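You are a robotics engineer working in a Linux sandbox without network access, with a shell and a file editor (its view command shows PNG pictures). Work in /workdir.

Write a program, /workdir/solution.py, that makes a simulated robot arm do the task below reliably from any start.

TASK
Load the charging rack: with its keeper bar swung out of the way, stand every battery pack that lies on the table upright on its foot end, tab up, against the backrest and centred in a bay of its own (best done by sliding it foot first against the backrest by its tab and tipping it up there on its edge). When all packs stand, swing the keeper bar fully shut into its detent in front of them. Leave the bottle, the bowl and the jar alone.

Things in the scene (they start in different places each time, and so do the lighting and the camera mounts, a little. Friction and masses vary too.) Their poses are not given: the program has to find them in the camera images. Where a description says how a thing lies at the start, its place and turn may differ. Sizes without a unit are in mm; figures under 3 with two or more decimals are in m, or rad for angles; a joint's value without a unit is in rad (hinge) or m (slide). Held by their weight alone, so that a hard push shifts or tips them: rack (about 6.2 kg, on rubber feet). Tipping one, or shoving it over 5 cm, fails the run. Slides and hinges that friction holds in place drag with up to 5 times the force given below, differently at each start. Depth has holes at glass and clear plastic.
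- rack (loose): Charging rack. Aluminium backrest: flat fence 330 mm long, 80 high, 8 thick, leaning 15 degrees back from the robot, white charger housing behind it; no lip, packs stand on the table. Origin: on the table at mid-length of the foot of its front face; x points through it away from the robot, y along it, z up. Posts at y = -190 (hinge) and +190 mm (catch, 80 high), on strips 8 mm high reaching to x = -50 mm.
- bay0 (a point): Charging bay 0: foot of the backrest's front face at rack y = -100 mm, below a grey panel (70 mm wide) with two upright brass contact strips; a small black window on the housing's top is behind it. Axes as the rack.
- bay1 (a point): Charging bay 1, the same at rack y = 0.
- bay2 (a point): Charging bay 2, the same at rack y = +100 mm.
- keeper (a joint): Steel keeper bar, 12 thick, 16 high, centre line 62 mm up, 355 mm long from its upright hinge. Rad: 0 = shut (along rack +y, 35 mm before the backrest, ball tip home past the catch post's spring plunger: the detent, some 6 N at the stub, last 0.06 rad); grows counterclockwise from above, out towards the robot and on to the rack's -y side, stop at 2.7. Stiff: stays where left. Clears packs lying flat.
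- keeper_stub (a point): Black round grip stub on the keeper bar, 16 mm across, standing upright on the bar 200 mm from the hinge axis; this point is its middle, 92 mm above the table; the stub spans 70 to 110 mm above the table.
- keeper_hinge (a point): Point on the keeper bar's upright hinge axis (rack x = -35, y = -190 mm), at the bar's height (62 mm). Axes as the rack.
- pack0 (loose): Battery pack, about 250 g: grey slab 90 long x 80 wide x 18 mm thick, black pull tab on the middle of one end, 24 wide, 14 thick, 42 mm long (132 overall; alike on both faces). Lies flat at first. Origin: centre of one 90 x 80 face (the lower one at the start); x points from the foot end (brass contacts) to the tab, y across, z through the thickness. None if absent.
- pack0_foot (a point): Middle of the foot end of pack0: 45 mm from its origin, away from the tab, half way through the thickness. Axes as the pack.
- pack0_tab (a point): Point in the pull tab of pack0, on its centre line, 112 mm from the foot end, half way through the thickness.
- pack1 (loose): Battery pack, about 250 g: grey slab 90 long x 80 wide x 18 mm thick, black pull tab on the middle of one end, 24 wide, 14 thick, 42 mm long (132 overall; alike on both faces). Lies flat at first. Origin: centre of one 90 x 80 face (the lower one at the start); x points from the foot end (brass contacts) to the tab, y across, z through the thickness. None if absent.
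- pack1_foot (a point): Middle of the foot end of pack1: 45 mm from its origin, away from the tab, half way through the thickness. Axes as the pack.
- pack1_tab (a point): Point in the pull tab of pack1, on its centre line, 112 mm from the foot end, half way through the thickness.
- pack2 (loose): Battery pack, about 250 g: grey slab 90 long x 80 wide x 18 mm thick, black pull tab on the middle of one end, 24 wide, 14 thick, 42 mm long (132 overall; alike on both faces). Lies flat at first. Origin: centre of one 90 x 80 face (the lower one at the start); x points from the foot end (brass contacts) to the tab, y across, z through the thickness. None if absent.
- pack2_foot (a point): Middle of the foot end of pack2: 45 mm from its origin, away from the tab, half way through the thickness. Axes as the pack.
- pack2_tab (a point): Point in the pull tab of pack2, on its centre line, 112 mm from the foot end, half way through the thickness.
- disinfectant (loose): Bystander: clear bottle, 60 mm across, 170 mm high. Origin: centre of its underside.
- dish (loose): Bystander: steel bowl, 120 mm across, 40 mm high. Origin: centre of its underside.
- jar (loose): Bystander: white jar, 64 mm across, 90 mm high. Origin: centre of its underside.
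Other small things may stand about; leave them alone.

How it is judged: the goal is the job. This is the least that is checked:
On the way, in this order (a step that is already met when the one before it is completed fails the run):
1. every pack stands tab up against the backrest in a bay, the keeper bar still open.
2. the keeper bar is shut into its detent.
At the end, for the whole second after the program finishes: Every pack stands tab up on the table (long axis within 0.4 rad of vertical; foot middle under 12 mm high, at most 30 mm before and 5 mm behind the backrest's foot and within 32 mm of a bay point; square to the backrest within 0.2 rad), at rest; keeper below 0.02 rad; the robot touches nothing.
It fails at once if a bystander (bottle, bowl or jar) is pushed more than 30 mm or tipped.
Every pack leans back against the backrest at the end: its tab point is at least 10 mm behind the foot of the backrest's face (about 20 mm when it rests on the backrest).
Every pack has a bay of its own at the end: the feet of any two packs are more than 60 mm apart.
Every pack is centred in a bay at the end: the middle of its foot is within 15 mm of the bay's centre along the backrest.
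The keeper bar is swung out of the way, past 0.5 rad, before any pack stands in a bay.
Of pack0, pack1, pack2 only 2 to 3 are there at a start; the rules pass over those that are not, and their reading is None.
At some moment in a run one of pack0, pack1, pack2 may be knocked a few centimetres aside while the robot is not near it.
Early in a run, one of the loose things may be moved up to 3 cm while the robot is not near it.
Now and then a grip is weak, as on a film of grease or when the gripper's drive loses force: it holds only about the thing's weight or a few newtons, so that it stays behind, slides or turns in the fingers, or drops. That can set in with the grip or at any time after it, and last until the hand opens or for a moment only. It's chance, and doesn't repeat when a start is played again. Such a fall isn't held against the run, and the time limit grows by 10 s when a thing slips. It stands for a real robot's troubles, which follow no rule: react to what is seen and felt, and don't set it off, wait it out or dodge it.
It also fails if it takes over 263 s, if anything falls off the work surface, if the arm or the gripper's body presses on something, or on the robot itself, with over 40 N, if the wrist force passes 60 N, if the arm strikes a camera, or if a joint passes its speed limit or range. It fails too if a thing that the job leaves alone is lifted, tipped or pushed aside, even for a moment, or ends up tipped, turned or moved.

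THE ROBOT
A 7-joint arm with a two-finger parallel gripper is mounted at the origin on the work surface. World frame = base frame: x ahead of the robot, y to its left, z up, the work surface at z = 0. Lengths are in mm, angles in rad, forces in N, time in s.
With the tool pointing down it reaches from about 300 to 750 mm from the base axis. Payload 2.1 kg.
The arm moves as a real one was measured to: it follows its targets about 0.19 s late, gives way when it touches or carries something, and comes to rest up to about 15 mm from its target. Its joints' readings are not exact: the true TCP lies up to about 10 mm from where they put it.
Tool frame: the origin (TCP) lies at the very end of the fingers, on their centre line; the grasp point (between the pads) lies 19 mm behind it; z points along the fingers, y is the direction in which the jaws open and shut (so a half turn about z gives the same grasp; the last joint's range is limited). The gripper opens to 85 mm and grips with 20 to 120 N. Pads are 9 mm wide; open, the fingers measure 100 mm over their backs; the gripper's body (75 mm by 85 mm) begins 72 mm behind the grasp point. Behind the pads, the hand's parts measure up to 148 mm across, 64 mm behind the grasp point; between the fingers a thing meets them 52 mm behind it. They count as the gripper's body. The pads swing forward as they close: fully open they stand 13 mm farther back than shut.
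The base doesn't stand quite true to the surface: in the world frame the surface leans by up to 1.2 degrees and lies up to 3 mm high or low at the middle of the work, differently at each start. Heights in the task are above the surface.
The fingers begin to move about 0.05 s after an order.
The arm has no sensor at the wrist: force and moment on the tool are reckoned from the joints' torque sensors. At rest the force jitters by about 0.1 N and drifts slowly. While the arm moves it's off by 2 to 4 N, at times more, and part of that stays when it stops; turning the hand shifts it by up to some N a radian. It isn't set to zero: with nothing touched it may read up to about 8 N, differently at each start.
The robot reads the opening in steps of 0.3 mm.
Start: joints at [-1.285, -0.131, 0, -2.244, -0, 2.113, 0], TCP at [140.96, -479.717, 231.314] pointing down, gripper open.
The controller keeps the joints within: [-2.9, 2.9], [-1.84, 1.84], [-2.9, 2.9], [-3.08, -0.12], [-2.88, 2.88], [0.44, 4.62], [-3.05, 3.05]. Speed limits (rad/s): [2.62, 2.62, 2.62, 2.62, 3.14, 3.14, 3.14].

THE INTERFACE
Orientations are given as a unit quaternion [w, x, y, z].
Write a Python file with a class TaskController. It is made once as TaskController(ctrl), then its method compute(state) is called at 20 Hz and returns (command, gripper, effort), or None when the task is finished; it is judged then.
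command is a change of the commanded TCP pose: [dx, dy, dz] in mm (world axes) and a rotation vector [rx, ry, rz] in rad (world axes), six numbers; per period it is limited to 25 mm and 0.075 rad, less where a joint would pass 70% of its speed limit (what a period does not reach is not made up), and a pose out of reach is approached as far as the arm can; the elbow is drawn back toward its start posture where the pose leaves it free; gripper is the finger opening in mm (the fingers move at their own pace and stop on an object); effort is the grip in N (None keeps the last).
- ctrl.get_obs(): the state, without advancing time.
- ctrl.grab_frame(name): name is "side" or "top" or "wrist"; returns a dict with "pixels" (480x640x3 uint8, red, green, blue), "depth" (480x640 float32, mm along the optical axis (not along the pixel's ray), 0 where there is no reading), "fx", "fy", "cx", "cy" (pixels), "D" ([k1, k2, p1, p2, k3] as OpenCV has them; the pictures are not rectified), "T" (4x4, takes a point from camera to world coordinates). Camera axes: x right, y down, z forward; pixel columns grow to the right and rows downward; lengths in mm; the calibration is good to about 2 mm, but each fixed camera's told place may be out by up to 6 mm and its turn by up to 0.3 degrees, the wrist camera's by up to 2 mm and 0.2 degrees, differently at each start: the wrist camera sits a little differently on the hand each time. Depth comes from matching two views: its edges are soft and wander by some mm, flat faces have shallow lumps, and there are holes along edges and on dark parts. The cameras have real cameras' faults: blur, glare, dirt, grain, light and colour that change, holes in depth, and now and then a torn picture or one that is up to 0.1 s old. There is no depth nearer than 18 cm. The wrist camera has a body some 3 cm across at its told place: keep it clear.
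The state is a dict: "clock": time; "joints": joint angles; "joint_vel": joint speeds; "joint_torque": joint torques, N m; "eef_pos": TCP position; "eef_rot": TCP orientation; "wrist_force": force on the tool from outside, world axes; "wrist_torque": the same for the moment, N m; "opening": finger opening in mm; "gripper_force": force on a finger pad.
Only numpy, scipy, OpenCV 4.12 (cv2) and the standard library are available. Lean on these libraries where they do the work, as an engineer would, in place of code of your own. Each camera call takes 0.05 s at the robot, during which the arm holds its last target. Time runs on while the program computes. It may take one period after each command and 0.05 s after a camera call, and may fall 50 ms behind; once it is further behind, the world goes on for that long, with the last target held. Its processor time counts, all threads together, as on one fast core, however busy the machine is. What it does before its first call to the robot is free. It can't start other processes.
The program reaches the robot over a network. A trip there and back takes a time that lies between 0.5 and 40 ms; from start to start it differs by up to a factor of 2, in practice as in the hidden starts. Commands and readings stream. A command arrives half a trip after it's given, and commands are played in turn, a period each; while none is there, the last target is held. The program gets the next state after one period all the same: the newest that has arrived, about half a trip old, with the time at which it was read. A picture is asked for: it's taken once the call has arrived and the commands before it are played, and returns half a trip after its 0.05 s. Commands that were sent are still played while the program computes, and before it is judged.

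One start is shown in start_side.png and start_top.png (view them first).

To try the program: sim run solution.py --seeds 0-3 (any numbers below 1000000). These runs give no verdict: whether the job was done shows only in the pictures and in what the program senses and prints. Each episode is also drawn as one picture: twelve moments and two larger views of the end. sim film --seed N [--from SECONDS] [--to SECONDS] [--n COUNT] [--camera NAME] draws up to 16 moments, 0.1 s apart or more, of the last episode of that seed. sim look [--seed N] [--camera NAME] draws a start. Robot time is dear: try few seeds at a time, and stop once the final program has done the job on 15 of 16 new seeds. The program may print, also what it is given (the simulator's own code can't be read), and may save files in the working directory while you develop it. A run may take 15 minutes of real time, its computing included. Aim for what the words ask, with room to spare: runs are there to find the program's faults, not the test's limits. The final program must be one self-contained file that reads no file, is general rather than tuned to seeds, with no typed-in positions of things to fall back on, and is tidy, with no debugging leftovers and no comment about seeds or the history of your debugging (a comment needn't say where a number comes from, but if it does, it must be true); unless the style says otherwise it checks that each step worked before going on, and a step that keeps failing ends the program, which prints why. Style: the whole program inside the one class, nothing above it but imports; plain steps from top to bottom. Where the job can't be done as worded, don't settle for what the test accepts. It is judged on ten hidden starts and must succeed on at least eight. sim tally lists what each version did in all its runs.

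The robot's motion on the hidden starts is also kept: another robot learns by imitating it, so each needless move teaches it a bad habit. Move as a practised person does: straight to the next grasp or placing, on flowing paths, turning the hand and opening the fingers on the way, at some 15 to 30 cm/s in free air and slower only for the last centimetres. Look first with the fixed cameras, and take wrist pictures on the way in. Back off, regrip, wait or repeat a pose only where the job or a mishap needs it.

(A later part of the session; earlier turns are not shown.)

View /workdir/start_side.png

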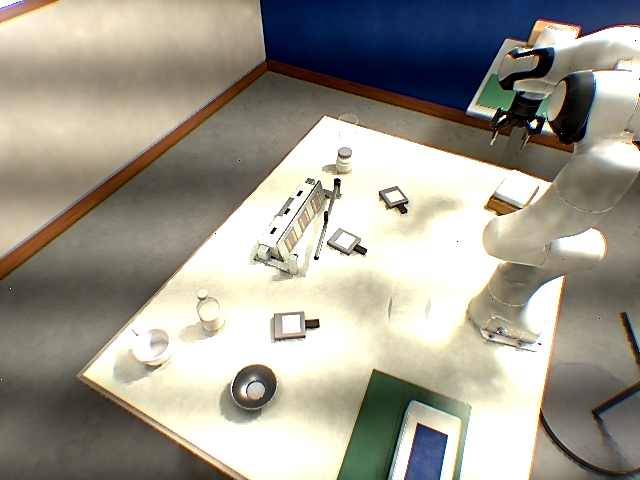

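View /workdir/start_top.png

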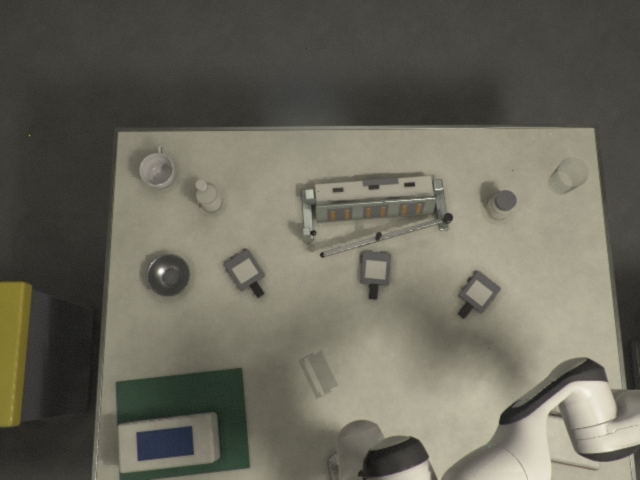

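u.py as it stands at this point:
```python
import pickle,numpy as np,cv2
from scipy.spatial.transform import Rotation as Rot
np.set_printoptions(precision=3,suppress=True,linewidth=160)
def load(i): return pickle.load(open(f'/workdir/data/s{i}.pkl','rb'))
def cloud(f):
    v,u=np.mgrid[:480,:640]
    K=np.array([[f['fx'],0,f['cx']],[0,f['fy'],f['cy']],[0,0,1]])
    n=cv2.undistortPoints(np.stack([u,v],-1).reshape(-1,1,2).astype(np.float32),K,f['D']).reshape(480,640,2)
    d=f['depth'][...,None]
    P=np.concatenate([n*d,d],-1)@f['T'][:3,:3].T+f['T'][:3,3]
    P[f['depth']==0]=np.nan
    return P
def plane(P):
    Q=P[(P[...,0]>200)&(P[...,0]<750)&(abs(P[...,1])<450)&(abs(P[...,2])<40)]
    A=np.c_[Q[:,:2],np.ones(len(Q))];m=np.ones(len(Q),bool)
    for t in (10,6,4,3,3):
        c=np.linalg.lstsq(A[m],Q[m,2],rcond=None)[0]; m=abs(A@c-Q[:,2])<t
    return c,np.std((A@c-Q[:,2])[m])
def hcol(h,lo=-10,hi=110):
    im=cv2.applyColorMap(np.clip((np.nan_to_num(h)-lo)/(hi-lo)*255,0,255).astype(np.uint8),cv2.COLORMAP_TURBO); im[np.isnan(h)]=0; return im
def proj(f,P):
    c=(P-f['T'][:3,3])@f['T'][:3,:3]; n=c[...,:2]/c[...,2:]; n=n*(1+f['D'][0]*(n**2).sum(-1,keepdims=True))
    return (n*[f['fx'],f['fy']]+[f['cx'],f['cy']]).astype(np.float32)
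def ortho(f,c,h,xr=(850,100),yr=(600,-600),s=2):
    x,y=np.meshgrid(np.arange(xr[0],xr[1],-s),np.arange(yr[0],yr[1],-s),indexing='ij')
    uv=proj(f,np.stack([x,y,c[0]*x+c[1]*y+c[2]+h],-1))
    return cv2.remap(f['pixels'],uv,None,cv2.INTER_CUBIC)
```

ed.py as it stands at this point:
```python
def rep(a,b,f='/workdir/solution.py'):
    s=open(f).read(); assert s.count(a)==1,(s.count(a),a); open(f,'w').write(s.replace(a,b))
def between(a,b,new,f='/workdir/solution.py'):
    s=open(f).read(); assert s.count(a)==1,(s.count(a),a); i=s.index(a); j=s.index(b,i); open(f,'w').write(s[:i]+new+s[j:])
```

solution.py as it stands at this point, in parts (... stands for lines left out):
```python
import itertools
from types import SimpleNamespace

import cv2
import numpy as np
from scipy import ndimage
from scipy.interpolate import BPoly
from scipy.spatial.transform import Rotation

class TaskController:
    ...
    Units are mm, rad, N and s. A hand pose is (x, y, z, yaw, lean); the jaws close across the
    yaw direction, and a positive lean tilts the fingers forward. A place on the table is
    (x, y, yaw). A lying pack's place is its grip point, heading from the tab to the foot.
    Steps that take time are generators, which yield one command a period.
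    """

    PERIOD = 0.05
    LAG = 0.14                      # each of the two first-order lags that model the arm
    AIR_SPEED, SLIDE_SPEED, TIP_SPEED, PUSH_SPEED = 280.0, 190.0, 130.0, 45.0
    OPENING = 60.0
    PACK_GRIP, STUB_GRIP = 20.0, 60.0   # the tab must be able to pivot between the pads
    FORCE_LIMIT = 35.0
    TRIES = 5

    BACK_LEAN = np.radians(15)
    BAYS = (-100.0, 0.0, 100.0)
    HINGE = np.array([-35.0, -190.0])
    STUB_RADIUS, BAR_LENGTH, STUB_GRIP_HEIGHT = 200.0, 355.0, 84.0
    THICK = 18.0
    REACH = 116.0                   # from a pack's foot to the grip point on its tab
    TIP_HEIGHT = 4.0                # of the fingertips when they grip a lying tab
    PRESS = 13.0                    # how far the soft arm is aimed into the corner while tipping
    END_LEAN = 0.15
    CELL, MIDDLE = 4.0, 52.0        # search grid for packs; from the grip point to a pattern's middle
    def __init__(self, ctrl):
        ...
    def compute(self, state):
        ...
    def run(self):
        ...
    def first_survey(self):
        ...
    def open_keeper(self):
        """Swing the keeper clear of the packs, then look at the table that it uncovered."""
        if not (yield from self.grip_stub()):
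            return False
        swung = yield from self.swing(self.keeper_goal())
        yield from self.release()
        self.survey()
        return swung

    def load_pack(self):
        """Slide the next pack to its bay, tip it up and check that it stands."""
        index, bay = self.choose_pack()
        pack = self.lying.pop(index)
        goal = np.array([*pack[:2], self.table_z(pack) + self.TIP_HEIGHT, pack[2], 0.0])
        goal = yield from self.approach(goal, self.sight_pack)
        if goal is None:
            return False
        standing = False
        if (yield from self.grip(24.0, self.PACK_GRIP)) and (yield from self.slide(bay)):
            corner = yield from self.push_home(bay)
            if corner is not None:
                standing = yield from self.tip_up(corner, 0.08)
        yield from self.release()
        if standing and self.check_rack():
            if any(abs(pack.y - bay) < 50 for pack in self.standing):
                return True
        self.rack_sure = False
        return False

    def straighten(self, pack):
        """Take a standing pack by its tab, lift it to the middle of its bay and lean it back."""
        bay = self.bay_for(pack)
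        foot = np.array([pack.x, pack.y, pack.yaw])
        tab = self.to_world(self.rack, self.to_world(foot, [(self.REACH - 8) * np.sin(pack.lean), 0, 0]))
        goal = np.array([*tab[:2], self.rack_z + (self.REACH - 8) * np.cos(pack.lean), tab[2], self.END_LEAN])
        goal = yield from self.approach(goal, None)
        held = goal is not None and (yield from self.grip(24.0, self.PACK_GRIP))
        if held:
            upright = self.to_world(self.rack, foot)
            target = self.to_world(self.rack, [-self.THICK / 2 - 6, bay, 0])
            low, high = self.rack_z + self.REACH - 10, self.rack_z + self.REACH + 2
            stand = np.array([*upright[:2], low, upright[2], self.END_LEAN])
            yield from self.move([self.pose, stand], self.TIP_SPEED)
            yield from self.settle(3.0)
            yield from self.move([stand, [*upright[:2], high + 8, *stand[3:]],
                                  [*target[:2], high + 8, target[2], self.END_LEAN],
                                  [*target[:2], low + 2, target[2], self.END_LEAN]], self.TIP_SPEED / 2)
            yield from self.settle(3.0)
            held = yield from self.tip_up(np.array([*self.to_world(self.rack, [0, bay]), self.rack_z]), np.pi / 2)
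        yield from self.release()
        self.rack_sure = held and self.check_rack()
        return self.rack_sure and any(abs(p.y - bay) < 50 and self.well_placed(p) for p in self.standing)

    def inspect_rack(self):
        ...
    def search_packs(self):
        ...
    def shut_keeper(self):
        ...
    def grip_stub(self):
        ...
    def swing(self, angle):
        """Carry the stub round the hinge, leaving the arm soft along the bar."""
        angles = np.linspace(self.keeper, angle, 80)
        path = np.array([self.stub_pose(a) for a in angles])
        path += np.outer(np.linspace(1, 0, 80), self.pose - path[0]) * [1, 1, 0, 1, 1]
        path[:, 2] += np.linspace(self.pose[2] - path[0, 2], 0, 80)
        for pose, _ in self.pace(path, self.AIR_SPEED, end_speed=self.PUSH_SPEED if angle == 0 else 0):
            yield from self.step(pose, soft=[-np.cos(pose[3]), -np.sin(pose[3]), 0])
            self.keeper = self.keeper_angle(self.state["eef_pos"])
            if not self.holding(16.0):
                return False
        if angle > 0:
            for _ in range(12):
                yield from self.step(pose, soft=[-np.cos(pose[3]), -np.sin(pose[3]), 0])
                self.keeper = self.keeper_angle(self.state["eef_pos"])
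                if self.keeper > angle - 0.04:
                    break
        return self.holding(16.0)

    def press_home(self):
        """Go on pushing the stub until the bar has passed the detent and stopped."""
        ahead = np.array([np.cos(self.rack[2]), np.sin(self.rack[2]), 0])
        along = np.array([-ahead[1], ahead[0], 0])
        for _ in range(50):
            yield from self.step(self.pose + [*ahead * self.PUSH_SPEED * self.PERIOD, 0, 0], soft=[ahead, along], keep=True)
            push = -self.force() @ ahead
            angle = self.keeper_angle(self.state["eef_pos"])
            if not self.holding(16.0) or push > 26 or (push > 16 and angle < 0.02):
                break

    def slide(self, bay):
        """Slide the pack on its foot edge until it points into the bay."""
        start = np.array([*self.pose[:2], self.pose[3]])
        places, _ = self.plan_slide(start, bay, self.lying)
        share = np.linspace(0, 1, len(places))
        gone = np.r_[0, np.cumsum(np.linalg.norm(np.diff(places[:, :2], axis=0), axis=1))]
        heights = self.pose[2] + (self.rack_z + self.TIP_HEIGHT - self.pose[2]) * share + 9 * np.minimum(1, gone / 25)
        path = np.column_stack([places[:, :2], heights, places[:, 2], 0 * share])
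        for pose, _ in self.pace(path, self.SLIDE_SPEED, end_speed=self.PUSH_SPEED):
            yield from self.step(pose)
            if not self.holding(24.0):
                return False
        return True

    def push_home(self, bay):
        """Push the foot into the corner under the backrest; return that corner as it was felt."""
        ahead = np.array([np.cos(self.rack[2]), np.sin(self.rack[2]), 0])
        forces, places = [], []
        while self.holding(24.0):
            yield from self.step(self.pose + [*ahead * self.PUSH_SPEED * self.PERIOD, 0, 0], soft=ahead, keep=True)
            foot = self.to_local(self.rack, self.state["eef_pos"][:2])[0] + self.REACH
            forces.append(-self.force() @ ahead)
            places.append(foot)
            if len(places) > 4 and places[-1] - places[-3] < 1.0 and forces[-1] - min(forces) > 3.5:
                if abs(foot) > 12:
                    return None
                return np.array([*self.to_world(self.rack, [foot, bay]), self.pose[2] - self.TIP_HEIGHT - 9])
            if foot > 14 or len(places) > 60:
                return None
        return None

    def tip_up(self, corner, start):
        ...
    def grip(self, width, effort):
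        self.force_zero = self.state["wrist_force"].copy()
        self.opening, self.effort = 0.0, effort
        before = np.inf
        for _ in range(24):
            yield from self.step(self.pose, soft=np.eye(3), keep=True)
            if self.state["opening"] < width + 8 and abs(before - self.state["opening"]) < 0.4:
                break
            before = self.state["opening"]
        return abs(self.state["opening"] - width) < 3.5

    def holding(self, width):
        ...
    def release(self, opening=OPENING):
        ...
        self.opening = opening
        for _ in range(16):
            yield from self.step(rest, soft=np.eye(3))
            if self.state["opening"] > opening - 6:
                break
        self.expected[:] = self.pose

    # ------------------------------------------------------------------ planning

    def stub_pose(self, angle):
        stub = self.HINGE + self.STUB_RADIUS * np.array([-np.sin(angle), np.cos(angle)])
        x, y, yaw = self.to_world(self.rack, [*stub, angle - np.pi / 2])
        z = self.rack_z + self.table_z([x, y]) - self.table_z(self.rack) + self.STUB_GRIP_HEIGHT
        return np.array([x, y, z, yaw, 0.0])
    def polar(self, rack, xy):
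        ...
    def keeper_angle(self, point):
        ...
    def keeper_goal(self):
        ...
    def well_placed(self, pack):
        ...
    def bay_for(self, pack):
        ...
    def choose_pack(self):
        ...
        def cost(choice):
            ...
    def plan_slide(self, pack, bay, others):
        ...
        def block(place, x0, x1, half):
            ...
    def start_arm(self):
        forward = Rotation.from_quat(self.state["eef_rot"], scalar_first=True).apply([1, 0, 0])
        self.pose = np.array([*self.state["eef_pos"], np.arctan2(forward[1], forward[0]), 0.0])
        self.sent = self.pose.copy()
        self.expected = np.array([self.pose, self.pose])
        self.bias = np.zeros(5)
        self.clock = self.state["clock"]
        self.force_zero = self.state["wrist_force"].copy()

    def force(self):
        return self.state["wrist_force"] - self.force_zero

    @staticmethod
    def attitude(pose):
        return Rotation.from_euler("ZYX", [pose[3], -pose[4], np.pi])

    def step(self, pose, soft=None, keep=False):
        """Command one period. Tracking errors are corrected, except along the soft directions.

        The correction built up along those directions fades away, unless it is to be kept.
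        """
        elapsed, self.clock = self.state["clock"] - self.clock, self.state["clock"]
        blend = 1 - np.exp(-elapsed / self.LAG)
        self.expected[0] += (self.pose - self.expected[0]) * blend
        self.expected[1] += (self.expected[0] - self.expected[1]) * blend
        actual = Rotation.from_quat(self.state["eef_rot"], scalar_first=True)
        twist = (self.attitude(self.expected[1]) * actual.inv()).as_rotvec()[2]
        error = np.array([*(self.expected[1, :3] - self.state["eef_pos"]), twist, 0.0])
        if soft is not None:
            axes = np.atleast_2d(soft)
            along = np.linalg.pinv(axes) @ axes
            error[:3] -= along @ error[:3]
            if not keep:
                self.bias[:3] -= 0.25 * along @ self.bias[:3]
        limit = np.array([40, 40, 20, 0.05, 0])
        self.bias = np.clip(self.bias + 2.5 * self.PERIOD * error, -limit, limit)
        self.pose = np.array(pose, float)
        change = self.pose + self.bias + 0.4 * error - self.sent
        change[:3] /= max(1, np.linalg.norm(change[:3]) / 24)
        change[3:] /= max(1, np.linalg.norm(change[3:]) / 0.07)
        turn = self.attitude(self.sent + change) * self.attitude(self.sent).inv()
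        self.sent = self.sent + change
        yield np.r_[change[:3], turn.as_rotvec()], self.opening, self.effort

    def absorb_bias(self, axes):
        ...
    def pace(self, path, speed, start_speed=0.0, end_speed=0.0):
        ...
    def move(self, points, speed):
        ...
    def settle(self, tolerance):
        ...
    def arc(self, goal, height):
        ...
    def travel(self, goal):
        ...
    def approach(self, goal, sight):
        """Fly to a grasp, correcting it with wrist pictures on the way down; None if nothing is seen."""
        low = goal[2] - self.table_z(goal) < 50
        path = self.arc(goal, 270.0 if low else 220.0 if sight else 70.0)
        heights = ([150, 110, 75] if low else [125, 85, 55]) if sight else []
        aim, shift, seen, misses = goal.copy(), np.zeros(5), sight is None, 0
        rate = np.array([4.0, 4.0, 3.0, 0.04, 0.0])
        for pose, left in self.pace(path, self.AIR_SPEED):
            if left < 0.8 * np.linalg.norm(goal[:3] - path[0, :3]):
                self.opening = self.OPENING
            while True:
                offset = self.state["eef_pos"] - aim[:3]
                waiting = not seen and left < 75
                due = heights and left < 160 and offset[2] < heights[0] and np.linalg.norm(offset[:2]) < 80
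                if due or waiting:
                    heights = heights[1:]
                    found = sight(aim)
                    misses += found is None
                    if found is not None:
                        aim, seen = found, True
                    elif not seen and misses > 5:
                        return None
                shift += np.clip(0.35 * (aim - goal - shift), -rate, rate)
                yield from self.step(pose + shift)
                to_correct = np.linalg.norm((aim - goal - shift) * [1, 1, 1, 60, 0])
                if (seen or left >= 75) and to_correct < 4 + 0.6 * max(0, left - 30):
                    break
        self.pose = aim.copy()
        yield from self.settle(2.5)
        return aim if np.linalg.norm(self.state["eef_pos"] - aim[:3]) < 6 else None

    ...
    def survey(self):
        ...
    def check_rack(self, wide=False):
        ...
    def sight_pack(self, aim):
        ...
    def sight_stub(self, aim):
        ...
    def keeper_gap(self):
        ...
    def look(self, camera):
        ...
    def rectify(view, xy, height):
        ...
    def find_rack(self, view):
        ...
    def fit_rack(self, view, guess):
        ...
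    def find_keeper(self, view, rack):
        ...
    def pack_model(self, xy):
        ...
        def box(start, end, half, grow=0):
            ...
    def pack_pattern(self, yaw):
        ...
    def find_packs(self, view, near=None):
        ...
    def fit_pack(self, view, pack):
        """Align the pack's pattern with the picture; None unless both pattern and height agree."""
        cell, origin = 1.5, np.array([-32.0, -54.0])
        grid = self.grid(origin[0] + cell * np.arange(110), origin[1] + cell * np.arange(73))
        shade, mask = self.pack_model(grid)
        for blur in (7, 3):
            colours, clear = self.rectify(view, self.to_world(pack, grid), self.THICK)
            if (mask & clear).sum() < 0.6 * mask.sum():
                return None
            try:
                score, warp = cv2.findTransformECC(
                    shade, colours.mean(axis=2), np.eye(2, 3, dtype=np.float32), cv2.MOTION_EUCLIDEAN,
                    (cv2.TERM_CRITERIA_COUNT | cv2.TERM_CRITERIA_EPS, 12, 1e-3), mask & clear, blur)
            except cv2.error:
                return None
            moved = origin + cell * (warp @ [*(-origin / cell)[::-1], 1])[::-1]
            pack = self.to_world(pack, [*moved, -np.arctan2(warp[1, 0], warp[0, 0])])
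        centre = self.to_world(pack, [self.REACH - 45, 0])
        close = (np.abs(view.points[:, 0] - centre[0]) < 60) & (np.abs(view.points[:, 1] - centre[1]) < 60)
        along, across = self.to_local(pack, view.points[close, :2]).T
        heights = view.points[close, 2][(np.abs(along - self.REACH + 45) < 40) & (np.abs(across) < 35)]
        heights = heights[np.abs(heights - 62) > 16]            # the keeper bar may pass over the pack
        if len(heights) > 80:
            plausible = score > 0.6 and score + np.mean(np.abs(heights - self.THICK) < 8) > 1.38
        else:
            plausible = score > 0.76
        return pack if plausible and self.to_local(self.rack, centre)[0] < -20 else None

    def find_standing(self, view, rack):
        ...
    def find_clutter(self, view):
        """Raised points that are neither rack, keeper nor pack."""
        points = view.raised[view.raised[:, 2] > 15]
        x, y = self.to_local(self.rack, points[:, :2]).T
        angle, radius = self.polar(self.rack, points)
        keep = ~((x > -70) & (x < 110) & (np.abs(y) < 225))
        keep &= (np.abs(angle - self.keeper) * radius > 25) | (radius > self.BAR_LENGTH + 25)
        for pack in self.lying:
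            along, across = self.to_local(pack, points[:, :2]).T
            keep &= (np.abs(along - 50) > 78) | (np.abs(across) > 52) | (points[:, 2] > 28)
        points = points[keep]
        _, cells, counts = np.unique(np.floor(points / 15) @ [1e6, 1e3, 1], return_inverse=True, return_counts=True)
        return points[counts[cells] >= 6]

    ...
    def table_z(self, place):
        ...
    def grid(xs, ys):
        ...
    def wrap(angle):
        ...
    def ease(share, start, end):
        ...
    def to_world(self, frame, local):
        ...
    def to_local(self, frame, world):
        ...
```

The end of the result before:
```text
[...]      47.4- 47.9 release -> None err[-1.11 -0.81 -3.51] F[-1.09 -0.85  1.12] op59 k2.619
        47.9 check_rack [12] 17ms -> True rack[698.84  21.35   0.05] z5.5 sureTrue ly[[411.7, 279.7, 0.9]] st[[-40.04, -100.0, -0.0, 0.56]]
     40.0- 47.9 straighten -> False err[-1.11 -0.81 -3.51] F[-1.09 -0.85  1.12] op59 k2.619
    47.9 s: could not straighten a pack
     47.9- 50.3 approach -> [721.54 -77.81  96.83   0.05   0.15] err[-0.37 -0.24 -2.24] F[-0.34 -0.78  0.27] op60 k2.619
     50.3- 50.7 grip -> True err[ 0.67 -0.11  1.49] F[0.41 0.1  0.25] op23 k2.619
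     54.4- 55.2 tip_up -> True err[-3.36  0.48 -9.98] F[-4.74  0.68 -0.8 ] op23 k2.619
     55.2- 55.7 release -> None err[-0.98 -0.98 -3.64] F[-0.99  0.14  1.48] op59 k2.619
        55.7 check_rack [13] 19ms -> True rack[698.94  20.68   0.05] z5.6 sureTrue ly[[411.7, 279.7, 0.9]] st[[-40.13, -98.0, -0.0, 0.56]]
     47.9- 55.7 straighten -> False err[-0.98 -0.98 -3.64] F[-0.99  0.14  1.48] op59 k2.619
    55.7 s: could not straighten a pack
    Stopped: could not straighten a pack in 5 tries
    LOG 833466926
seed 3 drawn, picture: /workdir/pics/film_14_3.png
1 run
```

```bash
cd /workdir; cat > tr.py <<'E'
from u import *
import sys
L,Fr=pickle.load(open(f'data/run{sys.argv[1]}.pkl','rb'));a,b=map(float,sys.argv[2:4]);k=int(sys.argv[4]) if len(sys.argv)>4 else 1
for l in [l for l in L if a<=l['clock']<=b][::k]:
    r=l['rack'];c,s=np.cos(r[2]),np.sin(r[2]);M=np.array([[c,s,0],[-s,c,0],[0,0,1]]);o=np.r_[r[:2],0]
    f=lambda v:' '.join('%6.1f'%x for x in v)
    print('%5.2f %-9s ref'%(l['clock'],l['tag'][:9]),f(M@(l['pose'][:3]-o)),'|act',f(M@(l['eef_pos']-o)),'|sent-ref',f(M@(l['sent']-l['pose'])[:3]),'|F',f(M@l['F']),'op%.1f'%l['opening'])
E
cat > fr.py <<'E'
from u import *
import sys
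L,Fr=pickle.load(open(f'data/run{sys.argv[1]}.pkl','rb'));I=[]
for a in sys.argv[2:]:
    f=Fr[int(a.rstrip('d'))][3]
    if a[-1]=='d':
        P=cloud(f);I.append(hcol(P[...,2]))
    else: I.append(f['pixels'][...,::-1])
while len(I)%3 and len(I)>3: I.append(I[0]*0)
cv2.imwrite('m.png',np.vstack([np.hstack(I[k:k+3]) for k in range(0,len(I),3)]))
E
python3 tr.py 3 14.6 18.2 2; python3 tr.py 3 20.9 24.3 3;  python3 tr.py 3 10.4 12.6 2; python3 fr.py 3 2 4 7 8 8d 9
```

View /workdir/m.png

```text
14.60 slide     ref -178.4 -110.7   19.5 |act -212.4 -143.6   18.9 |sent-ref    3.1   -3.2    9.2 |F   -1.1    0.3   -2.3 op22.7
14.70 slide     ref -166.0 -104.7   19.9 |act -205.1 -128.2   20.5 |sent-ref    5.8   -5.6    8.3 |F   -1.6    1.3   -2.3 op22.7
14.80 slide     ref -155.7 -101.8   20.2 |act -194.2 -117.4   23.9 |sent-ref    7.6   -7.1    6.1 |F   -1.5   -0.1   -2.2 op22.7
14.90 slide     ref -147.2 -100.5   20.5 |act -180.7 -110.7   26.9 |sent-ref    7.9   -7.7    3.4 |F   -2.0    0.7   -2.0 op22.7
15.00 slide     ref -141.1 -100.2   20.6 |act -167.1 -107.3   27.9 |sent-ref    7.1   -7.4    1.1 |F   -1.4    0.1   -1.8 op22.7
15.10 push_home ref -135.7 -100.0   20.7 |act -155.0 -106.2   26.4 |sent-ref    6.6   -6.3    0.1 |F   -0.9   -0.6   -1.2 op22.7
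15.20 push_home ref -131.2 -100.0   20.7 |act -146.0 -106.0   23.1 |sent-ref    6.6   -4.9    0.6 |F   -0.9    0.0    0.6 op22.7
15.30 push_home ref -126.7 -100.0   20.7 |act -139.8 -105.7   19.9 |sent-ref    6.6   -3.5    1.9 |F   -1.6    0.3    0.1 op22.7
15.40 push_home ref -122.2 -100.0   20.7 |act -134.9 -105.0   18.5 |sent-ref    6.6   -2.5    3.0 |F   -1.6   -0.5    0.1 op22.7
15.50 push_home ref -117.7 -100.0   20.7 |act -130.2 -103.8   19.1 |sent-ref    6.6   -1.9    3.2 |F   -1.3   -0.4   -0.9 op22.7
15.60 push_home ref -113.2 -100.0   20.7 |act -125.6 -102.5   20.8 |sent-ref    6.6   -1.7    2.6 |F   -1.8   -0.0   -0.3 op22.7
15.70 push_home ref -108.7 -100.0   20.7 |act -121.1 -101.4   22.4 |sent-ref    6.6   -1.7    1.7 |F   -0.0   -0.1   -0.4 op22.7
15.80 push_home ref -104.2 -100.0   20.7 |act -120.5 -101.6   22.2 |sent-ref    6.6   -1.2    1.3 |F   -3.2   -0.8    1.2 op22.7
15.90 tip_up    ref  -97.8 -100.0   28.4 |act -120.5 -101.9   20.9 |sent-ref    0.2   -0.8    2.8 |F   -5.9   -0.8    1.9 op22.7
16.00 tip_up    ref -100.1 -100.0   40.7 |act -120.5 -102.1   19.6 |sent-ref    0.5   -0.3    5.5 |F   -6.6   -1.4    2.0 op22.7
16.10 tip_up    ref  -97.9 -100.0   52.6 |act -120.3 -102.3   20.1 |sent-ref    1.0    0.2    9.7 |F   -8.1   -1.3    1.6 op22.7
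16.20 tip_up    ref  -92.8 -100.0   64.4 |act -119.7 -102.6   24.2 |sent-ref    1.9    0.9   14.9 |F   -7.7   -1.1    0.2 op22.7
16.30 tip_up    ref  -85.9 -100.0   75.3 |act -117.6 -103.1   33.5 |sent-ref    3.7    1.7   19.3 |F   -6.6   -1.3   -1.4 op22.7
16.40 tip_up    ref  -77.3 -100.0   84.9 |act -112.5 -104.1   48.5 |sent-ref    6.1    2.9   21.1 |F   -7.0   -1.8   -0.8 op22.7
16.50 tip_up    ref  -67.2 -100.0   92.9 |act -104.8 -104.3   67.0 |sent-ref    8.3    4.0   19.9 |F   -6.0   -0.9   -0.5 op22.7
16.60 tip_up    ref  -56.1 -100.0   99.0 |act  -92.2 -103.7   86.2 |sent-ref    8.7    4.7   16.0 |F   -1.5    0.3   -3.0 op22.7
16.70 tip_up    ref  -44.7 -100.0  103.0 |act  -76.5 -100.9  102.2 |sent-ref    7.0    4.2   10.9 |F    0.0   -0.6   -2.1 op22.7
16.80 tip_up    ref  -33.4 -100.0  105.3 |act  -63.8  -97.2  111.6 |sent-ref    5.5    2.5    7.4 |F   -2.1    0.4    0.2 op22.7
16.90 tip_up    ref  -22.0 -100.0  106.1 |act  -53.6  -95.5  114.2 |sent-ref    5.6    0.9    5.6 |F   -1.9    1.2   -0.1 op22.7
17.00 tip_up    ref  -10.3 -100.0  106.0 |act  -47.6  -95.9  114.6 |sent-ref    8.1    0.0    5.3 |F   -3.0    2.1    2.2 op22.7
17.10 tip_up    ref    0.0 -100.0  108.8 |act  -40.1  -96.9  116.5 |sent-ref   10.9   -0.4    5.2 |F   -3.6    2.4    5.3 op22.7
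17.20 tip_up    ref    8.4 -100.0  111.2 |act  -29.0  -97.9  118.4 |sent-ref   13.2   -0.6    4.5 |F   -2.6    3.0    4.5 op22.7
17.30 tip_up    ref   15.2 -100.0  112.0 |act  -16.5  -98.7  119.3 |sent-ref   14.5   -0.6    3.3 |F   -2.4    1.7    2.9 op22.7
17.40 tip_up    ref   18.4 -100.0  111.7 |act   -4.5  -99.3  119.2 |sent-ref   14.9   -0.6    1.9 |F   -2.9    2.3    2.6 op22.7
17.50 tip_up    ref   18.4 -100.0  111.7 |act    6.9  -99.5  118.9 |sent-ref   13.7   -0.7    0.6 |F   -1.2    1.3    2.2 op22.7
17.60 release   ref   26.7 -100.2  114.5 |act   16.5  -99.6  118.2 |sent-ref    0.0    0.0    0.0 |F   -0.2    1.4    3.8 op22.7
17.70 release   ref   16.5  -99.6  120.2 |act   22.3  -99.5  117.4 |sent-ref    0.0    0.0    0.0 |F    0.3    2.1    4.5 op22.4
17.80 release   ref   16.5  -99.6  120.2 |act   23.8  -99.5  117.2 |sent-ref    0.0    0.0    0.0 |F   -0.3    1.9    3.3 op22.4
17.90 release   ref   16.5  -99.6  120.2 |act   22.8 -100.0  116.7 |sent-ref    0.0    0.0    0.0 |F    0.6    0.8    1.1 op29.5
18.00 release   ref   16.5  -99.6  120.2 |act   20.1 -101.8  114.9 |sent-ref    0.0    0.0    0.0 |F    0.5    0.7    1.0 op44.8
18.10 approach  ref   17.1  -93.6  121.2 |act   19.7  -97.3  113.8 |sent-ref   -1.0    1.9    3.4 |F    0.2    0.3    1.0 op59.1
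20.94 straighte ref   10.7  -92.0  111.7 |act   12.0  -91.9  113.5 |sent-ref   -3.2    3.3    6.2 |F    0.5    0.0    0.5 op22.1
21.09 straighte ref    1.1  -92.0  111.6 |act   12.0  -91.8  113.5 |sent-ref   -4.0    3.3    5.5 |F    0.6    0.0    0.8 op22.1
21.24 straighte ref   -7.5  -92.0  111.6 |act   10.6  -91.8  113.5 |sent-ref   -6.8    3.2    4.8 |F    1.4   -0.1    2.9 op22.1
21.39 straighte ref   -8.3  -92.0  111.5 |act    3.9  -91.5  114.1 |sent-ref   -8.5    2.9    3.7 |F    2.8   -0.7    3.0 op22.1
21.54 straighte ref   -8.3  -92.0  111.5 |act   -4.9  -91.1  114.2 |sent-ref   -7.1    2.5    2.6 |F    2.3    0.2    2.3 op22.1
21.69 straighte ref   -8.3  -92.1  114.5 |act   -9.9  -90.8  114.0 |sent-ref   -5.0    2.0    1.8 |F    1.6    0.2    2.7 op22.1
21.84 straighte ref   -9.5  -93.4  123.4 |act  -10.3  -90.9  114.0 |sent-ref   -4.1    1.5    2.1 |F    2.2    0.3    3.4 op22.1
21.99 straighte ref  -13.4  -98.1  125.2 |act  -10.2  -91.2  114.3 |sent-ref   -3.9    0.6    4.9 |F    2.4    0.2   -1.0 op22.1
22.14 straighte ref  -14.9  -99.9  116.5 |act  -10.6  -94.6  115.0 |sent-ref   -4.6    0.5    7.9 |F    0.6   -0.1   -2.3 op22.1
22.29 tip_up    ref  -17.0 -100.0  112.2 |act  -12.8  -99.9  115.5 |sent-ref   -2.1    2.3    4.8 |F    1.6    0.4   -1.3 op22.1
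22.44 tip_up    ref   -6.0 -100.0  104.9 |act  -15.6 -101.7  114.0 |sent-ref   -1.0    3.6    2.0 |F    0.7    0.3    2.0 op22.1
22.59 tip_up    ref    2.7 -100.0  104.0 |act  -15.7 -101.7  113.8 |sent-ref    1.7    4.2    1.2 |F    0.7    0.1    4.7 op22.1
22.74 tip_up    ref   15.3 -100.0  103.0 |act  -12.8 -101.6  113.7 |sent-ref    6.1    4.8    1.2 |F    0.1   -0.5    4.8 op22.1
22.89 tip_up    ref   20.7 -100.0  107.7 |act   -1.1 -101.8  112.8 |sent-ref    8.5    5.4    0.6 |F   -0.1   -1.2    3.5 op22.1
23.04 tip_up    ref   22.9 -100.0  109.5 |act   14.1 -101.7  109.9 |sent-ref    6.4    6.1   -0.1 |F   -7.9   -2.4   14.9 op22.1
23.19 tip_up    ref   22.9 -100.0  109.5 |act   14.8 -101.3  108.4 |sent-ref    8.8    6.4   -0.9 |F   -4.6   -1.3    3.1 op22.1
23.34 tip_up    ref   22.9 -100.0  109.5 |act   14.8 -101.3  108.3 |sent-ref   11.7    6.9   -1.5 |F   -4.9   -1.8    3.9 op22.1
23.49 tip_up    ref   22.9 -100.0  109.5 |act   15.1 -101.2  108.1 |sent-ref   14.4    7.3   -2.0 |F   -5.5   -1.2    3.9 op22.1
23.64 tip_up    ref   22.9 -100.0  109.5 |act   16.5 -101.0  107.7 |sent-ref   16.3    7.7   -2.4 |F   -5.7   -1.4    3.7 op22.1
23.79 tip_up    ref   22.9 -100.0  109.5 |act   18.7 -100.7  107.3 |sent-ref   17.1    7.9   -2.8 |F   -6.6   -1.3    3.8 op22.1
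23.94 release   ref   19.4 -100.6  109.1 |act   20.4 -100.4  106.7 |sent-ref    0.0    0.0    0.0 |F   -7.0   -1.2    4.7 op22.1
24.09 release   ref   19.4 -100.6  109.1 |act   19.9 -100.7  105.8 |sent-ref    0.0    0.0    0.0 |F   -4.1    1.1    3.2 op22.7
24.24 release   ref   19.4 -100.6  109.1 |act   19.8 -102.0  103.9 |sent-ref    0.0    0.0    0.0 |F   -0.5    0.8    1.5 op44.2
10.41 approach  ref -272.3 -382.2   69.5 |act -268.9 -373.3  109.5 |sent-ref    1.3    3.9   -4.1 |F   -0.4    0.5   -1.1 op60.0
10.61 approach  ref -275.0 -383.6   51.9 |act -277.2 -371.2   76.8 |sent-ref    4.2   -0.2    0.7 |F    0.4   -0.0   -1.3 op60.0
10.80 approach  ref -277.5 -384.2   37.2 |act -277.4 -375.2   64.6 |sent-ref    4.0   -1.2   -2.1 |F    0.7   -0.7   -0.0 op60.0
10.90 approach  ref -278.6 -384.4   25.4 |act -278.1 -378.1   59.4 |sent-ref    4.6   -1.7   -4.5 |F    0.7   -0.3    1.4 op60.0
11.00 approach  ref -279.0 -384.5   16.0 |act -279.1 -381.2   50.8 |sent-ref    5.3   -1.4   -6.6 |F    0.8   -0.9    0.9 op60.0
11.10 approach  ref -279.2 -384.6    8.6 |act -280.6 -383.6   37.8 |sent-ref    6.2   -0.8   -6.4 |F    0.9   -0.9    0.1 op60.0
11.20 approach  ref -279.2 -384.6    5.0 |act -282.0 -384.2   22.8 |sent-ref    7.4   -0.7   -3.8 |F    0.8   -0.8   -0.2 op60.0
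11.30 approach  ref -279.3 -384.6    3.4 |act -282.8 -383.2    9.4 |sent-ref    8.6   -1.3    0.3 |F    0.1   -1.4   -1.9 op60.0
11.40 approach  ref -279.3 -384.6    3.4 |act -282.4 -381.8    0.9 |sent-ref    9.3   -2.5    4.2 |F   -0.2   -0.7   -1.3 op60.0
11.50 approach  ref -279.3 -384.6    3.4 |act -280.6 -381.6   -1.3 |sent-ref    9.0   -3.3    6.2 |F   -0.6   -0.1   -1.9 op60.0
11.60 approach  ref -279.3 -384.6    3.4 |act -277.2 -383.8    1.1 |sent-ref    7.4   -2.8    6.0 |F   -0.6    0.1   -0.7 op60.0
11.70 approach  ref -279.3 -384.6    3.4 |act -274.3 -387.0    3.8 |sent-ref    5.1   -1.2    4.9 |F   -0.4   -0.5   -1.1 op60.0
11.80 approach  ref -279.3 -384.6    3.4 |act -273.6 -388.9    4.9 |sent-ref    3.4    0.6    4.1 |F   -0.1   -0.7   -0.9 op60.0
11.90 approach  ref -279.3 -384.6    3.4 |act -274.2 -389.5    4.9 |sent-ref    2.3    2.0    3.7 |F   -0.0   -0.4   -1.3 op60.0
12.00 approach  ref -279.3 -384.6    3.4 |act -274.9 -389.3    4.4 |sent-ref    1.5    3.1    3.6 |F    0.3   -0.4   -1.1 op60.0
12.10 approach  ref -279.3 -384.6    3.4 |act -275.9 -388.0    3.4 |sent-ref    0.9    3.5    3.9 |F    0.4   -0.8   -1.0 op60.0
12.20 approach  ref -279.3 -384.6    3.4 |act -276.8 -386.3    2.2 |sent-ref    0.6    3.4    4.6 |F    0.6   -0.6   -0.9 op60.0
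12.30 approach  ref -279.3 -384.6    3.4 |act -277.4 -385.0    1.3 |sent-ref    0.4    3.0    5.4 |F    0.7   -1.0   -0.9 op60.0
12.40 approach  ref -279.3 -384.6    3.4 |act -277.7 -384.4    1.1 |sent-ref    0.1    2.8    6.1 |F    0.7   -1.3   -0.5 op60.0
12.50 grip      ref -279.3 -384.6    3.4 |act -277.7 -384.6    1.6 |sent-ref    0.5    2.8    5.4 |F    0.0    0.0    0.0 op60.0
12.60 grip      ref -279.3 -384.6    3.4 |act -277.6 -385.1    2.5 |sent-ref    0.5    2.8    5.4 |F    0.3    0.5   -0.2 op59.4
```

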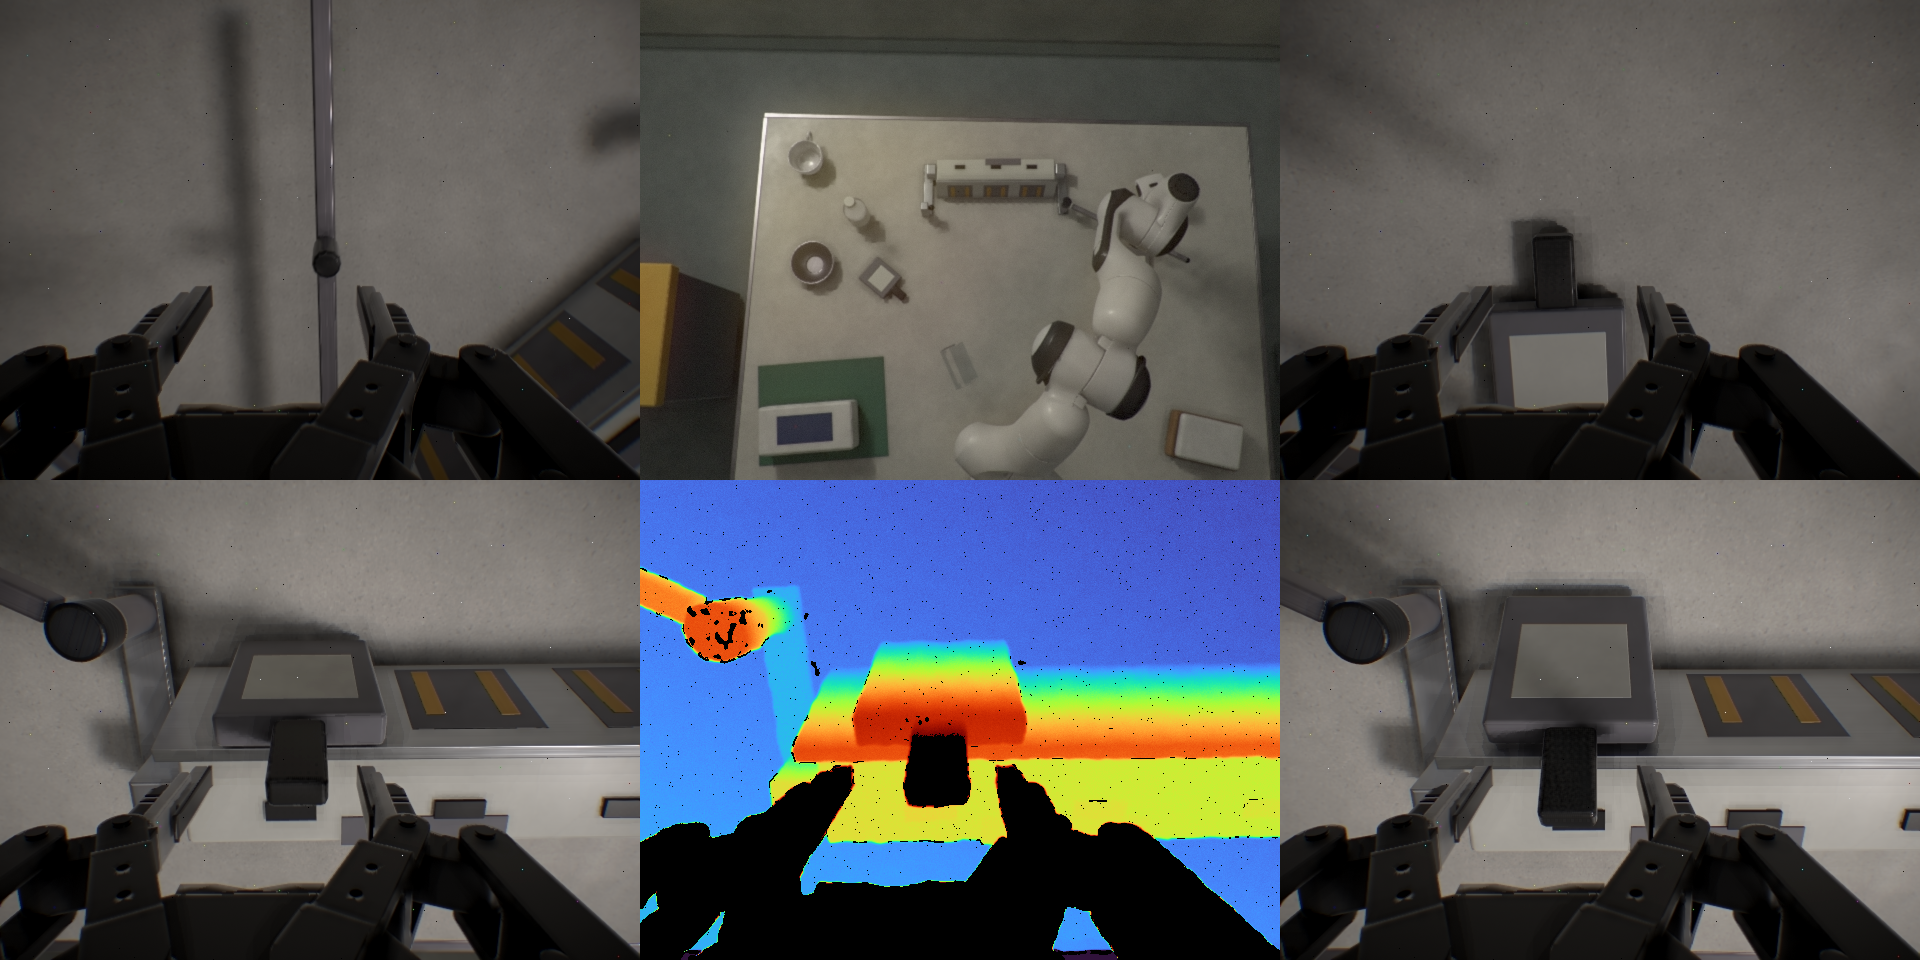

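```bash
cd /workdir; cat > idn.py <<'E'
from u import *
from scipy.optimize import least_squares
L,_=pickle.load(open('data/run3.pkl','rb'));L0,_=pickle.load(open('data/ex.pkl','rb'))
def seg(L,a,b,k): 
    S=[l for l in L if a<=l['clock']<=b];return np.array([l['clock'] for l in S]),np.array([l[k][:3] for l in S]),np.array([l['eef_pos'] for l in S])
S=[seg(L,0,4.8,'sent'),seg(L,8.4,15.6,'sent'),seg(L,18.1,20.5,'sent'),seg(L0,0,17,'p')]
print(np.diff(S[1][0]).round(2)[30:60])
def sim(v,t,u,x0):
    d=v[0];w=v[1:4];z=v[4:7];f=v[7:10];dt=.01
    # each command starts when it is sent; the clock of the next state minus one period
    ts=np.r_[t[1:]-.05,t[-1]]
    tt=np.arange(t[0],t[-1]+dt,dt)
    kn=np.stack([ts,ts+.0499],1).ravel();uu=np.stack([np.r_[u[:1],u[:-1]],u],1).reshape(-1,3)
    U=np.stack([np.interp(tt-d,kn,uu[:,i]) for i in range(3)],1)
    x=x0.copy();s=np.zeros(3);o=[]
    for k in range(len(tt)):
        o.append(x.copy());a=np.arctan2(x[1],x[0]);c,n=np.cos(a),np.sin(a);M=np.array([[c,n,0],[-n,c,0],[0,0,1]])
        e=M@(U[k]-x)+[v[10],0,v[11]];sv=M@s
        sv=sv+dt*(w*w*e-2*z*w*sv);sv=np.sign(sv)*np.maximum(0,abs(sv)-dt*w*w*f)
        s=M.T@sv;x=x+s*dt
    o=np.array(o);return np.stack([np.interp(t,tt,o[:,i]) for i in range(3)],1)
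def res(v): return np.concatenate([(sim(v,t,u,x[0])-x).ravel() for t,u,x in S])
if __name__=='__main__':
    r=least_squares(res,[.06,8,8,8,.6,.6,.6,3,3,3,0,-2],diff_step=1e-2,x_scale=[.02,1,1,1,.1,.1,.1,1,1,1,1,1],max_nfev=25);print(r.x.round(3).tolist(),r.fun.std(),abs(r.fun).max())
E
time python3 idn.py
```

```text
[0.05 0.05 0.05 0.15 0.15 0.05 0.14 0.05 0.05 0.05 0.05 0.05 0.05 0.05 0.05 0.05 0.05 0.05 0.05 0.05 0.05 0.05 0.05 0.05 0.05 0.05 0.05 0.05 0.05 0.05]
[0.134, 9.418, 10.73, 9.946, 0.761, 0.493, 0.549, 3.227, 0.292, 2.091, -0.469, -3.625] 2.3359133875461837 8.176485979311991

real	0m9.869s
user	0m11.641s
sys	0m0.167s
```

```bash
cd /workdir; python3 - <<'E'
from ed import *
rep("    LAG = 0.14                      # each of the two first-order lags that model the arm\n","    LAG = 0.28                      # from giving a target to reading that the arm is there\n")
rep("280.0, 190.0, 130.0, 45.0","280.0, 190.0, 120.0, 45.0")
rep("20.0, 60.0   #","20.0, 40.0   #")
rep("import itertools\n","import itertools\nfrom collections import deque\n")
between("        self.expected = np.array([self.pose, self.pose])","        self.force_zero",'''        self.bias = np.zeros(5)
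        self.trail = deque([[self.state["clock"], *self.pose]], maxlen=12)
''')
between("    def step(self","    def pace(",'''    def step(self, pose, soft=None):
        """Command one period. Lasting errors are corrected, except along the soft directions."""
        now = self.state["clock"]
        times, *columns = np.array(self.trail).T
        expected = np.array([np.interp(now - self.LAG, times, column) for column in columns])
        actual = Rotation.from_quat(self.state["eef_rot"], scalar_first=True)
        twist = (self.attitude(expected) * actual.inv()).as_rotvec()[2]
        error = np.array([*(expected[:3] - self.state["eef_pos"]), twist, 0.0])
        if soft is not None:
            error[:3] -= np.linalg.pinv(np.atleast_2d(soft)) @ np.atleast_2d(soft) @ error[:3]
        speed = np.linalg.norm((self.pose - expected)[:3]) / self.LAG
        limit = np.array([40, 40, 20, 0.05, 0])
        self.bias = np.clip(self.bias + 2.0 / (1 + (speed / 130) ** 2) * self.PERIOD * error, -limit, limit)
        if now - times[-1] > 1.5 * self.PERIOD:
            self.trail.append([now - self.PERIOD, *self.pose])
        self.pose = np.array(pose, float)
        self.trail.append([now, *self.pose])
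        change = self.pose + self.bias - self.sent
        change[:3] /= max(1, np.linalg.norm(change[:3]) / 24)
        change[3:] /= max(1, np.linalg.norm(change[3:]) / 0.07)
        turn = self.attitude(self.sent + change) * self.attitude(self.sent).inv()
        self.sent = self.sent + change
        yield np.r_[change[:3], turn.as_rotvec()], self.opening, self.effort

    def absorb_bias(self, axes):
        """Count the correction along some directions as part of the pose."""
        axes = np.atleast_2d(axes)
        part = axes.T @ axes @ self.bias[:3]
        self.pose[:3] += part
        self.bias[:3] -= part

    def ahead(self):
        """The direction into the backrest."""
        return np.array([np.cos(self.rack[2]), np.sin(self.rack[2]), 0.0])

    def push(self, soft):
        """One period of a slow push towards the backrest."""
        yield from self.step(self.pose + [*self.ahead() * self.PUSH_SPEED * self.PERIOD, 0, 0], soft)

''')
between("    def press_home(self):","    def slide(",'''    def press_home(self):
        """Go on pushing the stub until the bar has passed the detent and stopped."""
        for _ in range(50):
            yield from self.push(soft=np.eye(3)[:2])
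            force = -self.force() @ self.ahead()
            angle = self.keeper_angle(self.state["eef_pos"])
            if not self.holding() or force > 26 or (force > 14 and angle < 0.02):
                break

''')
between("    def push_home(self","    # ------------------------------------------------------------------ planning",'''    def push_home(self):
        """Push the foot against the backrest; return how far from the foot the tab is held."""
        forces, places = [], []
        while self.holding() and len(places) < 60:
            yield from self.push(soft=self.ahead())
            reach = -self.to_local(self.rack, self.state["eef_pos"][:2])[0]
            forces.append(-self.force() @ self.ahead())
            places.append(reach)
            if len(places) > 4 and places[-3] - reach < 1.0 and forces[-1] - min(forces) > 3.5:
                return reach if abs(reach - self.REACH) < 12 else None
            if reach < self.REACH - 14:
                break
        return None

    def tab_pose(self, bay, angle, reach, lean):
        """Hand poses that hold a pack, its foot in the corner under the backrest, at angles to the table."""
        sin, cos = np.sin(angle), np.cos(angle)
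        upper_edge = self.THICK * np.maximum(cos, 0)
        lower_edge = np.minimum(0, upper_edge * np.tan(self.BACK_LEAN) - self.THICK * sin)
        x = lower_edge + self.THICK / 2 * sin - reach * cos + 5 * np.sin(lean)
        z = self.THICK / 2 * np.abs(cos) + reach * sin - 5 * np.cos(lean)
        x, y, yaw = self.to_world(self.rack, np.stack([x, bay + 0 * x, 0 * x], axis=-1)).T
        return np.stack([x, y, self.rack_z + z, yaw, lean], axis=-1)

    def tip_up(self, bay, reach):
        """Lead the tab along its arc while it pivots between the pads.

        The foot is pressed into the corner at first, but not past upright, where it would skid out.
        """
        angle = np.linspace(0.08, np.pi / 2 + self.BACK_LEAN + 0.05, 80)
        press = self.PRESS * (1 - self.ease(angle, 0.9, 1.6))
        path = self.tab_pose(bay, angle, reach - press, self.END_LEAN * self.ease(angle, 1.0, 1.85))
        self.absorb_bias(self.ahead())
        path += np.outer(1 - self.ease(angle, 0.08, 0.4), self.pose - path[0])
        for pose, _ in self.pace(path, self.TIP_SPEED, end_speed=self.PUSH_SPEED):
            yield from self.step(pose, soft=[self.ahead(), [0, 0, 1]])
            if not self.holding():
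                return False
        return (yield from self.lean_back(bay, reach))

    def lean_back(self, bay, reach):
        """See the upright pack's tab over to where the pack rests on the backrest."""
        rest = self.tab_pose(bay, np.pi / 2 + self.BACK_LEAN, reach, self.pose[4])[:3]
        soft = [self.ahead(), [0, 0, 1]]
        for count in range(16):
            if (rest - self.state["eef_pos"]) @ self.ahead() < 2.5:
                break
            yield from self.push(soft) if 7 < count < 12 else self.step(self.pose, soft)
        return self.holding()

    def grip(self, width, effort):
        self.force_zero = self.state["wrist_force"].copy()
        self.opening, self.effort = 0.0, effort
        before = np.inf
        for _ in range(24):
            yield from self.step(self.pose, soft=np.eye(3))
            if self.state["opening"] < width + 8 and abs(before - self.state["opening"]) < 0.4:
                break
            before = self.state["opening"]
        return width - 5 < self.state["opening"] < width + 2

    def holding(self):
        return self.state["opening"] > 8 and np.linalg.norm(self.force()) < self.FORCE_LIMIT

    def release(self, opening=OPENING):
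        """Take a heavy load off the fingers, then open them."""
        self.absorb_bias(np.eye(3)[:2])
        start = self.pose.copy()
        strain = (start - [*self.state["eef_pos"], 0, 0]) * [1, 1, 1, 0, 0]
        excess = max(0, np.linalg.norm(strain) - 8)
        for back in np.linspace(0, excess, int(np.ceil(excess / 7)) + 1)[1:]:
            yield from self.step(start - strain * back / np.linalg.norm(strain), soft=np.eye(3))
        self.opening = opening
        for _ in range(16):
            yield from self.step(self.pose, soft=np.eye(3))
            if self.state["opening"] > opening - 6:
                break

''')
s=open('solution.py').read().replace("self.holding(16.0)","self.holding()").replace("self.holding(24.0)","self.holding()");open('solution.py','w').write(s)
rep("""            corner = yield from self.push_home(bay)
            if corner is not None:
                standing = yield from self.tip_up(corner, 0.08)
""","""            reach = yield from self.push_home()
            if reach is not None:
                standing = yield from self.tip_up(bay, reach)
""")
between("        foot = np.array([pack.x, pack.y, pack.yaw])","        yield from self.release()\n        self.rack_sure = held",'''        reach = self.REACH - 5
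        x, y, yaw = self.to_world(self.rack, self.to_world([pack.x, pack.y, pack.yaw], [reach * np.sin(pack.lean), 0, 0]))
        height = reach * np.cos(pack.lean) + self.THICK / 2 * abs(np.sin(pack.lean))
        goal = yield from self.approach(np.array([x, y, self.rack_z + height, yaw, self.END_LEAN]), None)
        held = goal is not None and (yield from self.grip(24.0, 2.5 * self.PACK_GRIP))
        if held:
            lean = self.END_LEAN + max(0, pack.lean - 0.15)      # turning the hand swings the foot in
            rest = self.tab_pose(bay, np.pi / 2 + self.BACK_LEAN, self.REACH, lean)
            clear = np.array([*(-24 * self.ahead() + [0, 0, 14]), 0, 0])
            yield from self.move([goal, goal + clear, rest + clear], self.TIP_SPEED)
            yield from self.settle(6.0)
            self.effort = self.PACK_GRIP
            yield from self.move([rest + clear, rest + 0.3 * clear, rest + [*(3 * self.ahead()), 0, 0]], self.PUSH_SPEED)
            held = yield from self.lean_back(bay, self.REACH)
''')
rep("[150, 110, 75] if low","[175, 135, 100] if low")
rep("left < 160 and","left < 190 and")
rep("(mask & clear).sum() < 0.6 * mask.sum()","(mask & clear).sum() < 0.8 * mask.sum()")
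rep("np.abs(angle - self.keeper) * radius > 25) | (radius > self.BAR_LENGTH + 25)","np.abs(angle - self.keeper) * radius > 40) | (radius > self.BAR_LENGTH + 30)")
rep("(x > -70) & (x < 110)","(x > -75) & (x < 130)")
rep("""    def step(self, pose""","""    def step(self, pose""")
# swing: radial softness must follow the bar
rep("""            yield from self.step(pose, soft=[-np.cos(pose[3]), -np.sin(pose[3]), 0])
            self.keeper = self.keeper_angle(self.state["eef_pos"])
            if not self.holding():
                return False
        if angle > 0:
            for _ in range(12):
                yield from self.step(pose, soft=[-np.cos(pose[3]), -np.sin(pose[3]), 0])
""","""            self.bias[:2] = self.to_world([0, 0, pose[3]], [0, self.to_local([0, 0, self.pose[3]], self.bias[:2])[1]])
            yield from self.step(pose, soft=[np.cos(pose[3]), np.sin(pose[3]), 0])
            self.keeper = self.keeper_angle(self.state["eef_pos"])
            if not self.holding():
                return False
        if angle > 0:
            for _ in range(12):
                yield from self.step(pose, soft=[np.cos(pose[3]), np.sin(pose[3]), 0])
""")
E
cat > t3.py <<'E'
from u import *
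from solution import TaskController as TC
class C:
    def grab_frame(s,n): return s.f
L,Fr=pickle.load(open('data/run3.pkl','rb'));c=TC(C());c.ctrl.f=Fr[8][3];v=c.look('wrist');r=c.fit_rack(v,np.array([699,21,.05]))
P=v.points;x,y=c.to_local(r,P[:,:2]).T;h=P[:,2]
for y0 in(-95,0):print([(z,round(float(np.median(x[(abs(y-y0)<20)&(abs(h-z)<2)&(x<25)])),1)) for z in range(10,90,8)])
print(c.find_standing(v,r))
print([(k,round(float(np.median(h[(abs(y-k)<1)&(abs(x-3)<3)])))) for k in range(-150,-40,4)])
E
python3 t3.py 2>/dev/null
```

```text
[(10, -15.5), (18, -14.0), (26, -12.6), (34, -10.9), (42, -9.3), (50, -8.0), (58, -6.7), (66, -5.3), (74, -3.7), (82, -2.1)]
[(10, 3.4), (18, 4.8), (26, 6.6), (34, 9.0), (42, 10.9), (50, 12.7), (58, 14.8), (66, 17.0), (74, 19.6), (82, 22.7)]
[namespace(x=np.float64(-8.356644028941766), y=np.float64(-92.0), yaw=np.float64(-0.0011389601025127102), lean=np.float64(0.18305958449350188))]
[(-150, 11), (-146, 10), (-142, 11), (-138, 31), (-134, 72), (-130, 90), (-126, 91), (-122, 91), (-118, 91), (-114, 91), (-110, 91), (-106, 91), (-102, 95), (-98, 96), (-94, 96), (-90, 95), (-86, 98), (-82, 95), (-78, 91), (-74, 90), (-70, 91), (-66, 91), (-62, 91), (-58, 91), (-54, 91), (-50, 70), (-46, 14), (-42, 11)]
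```

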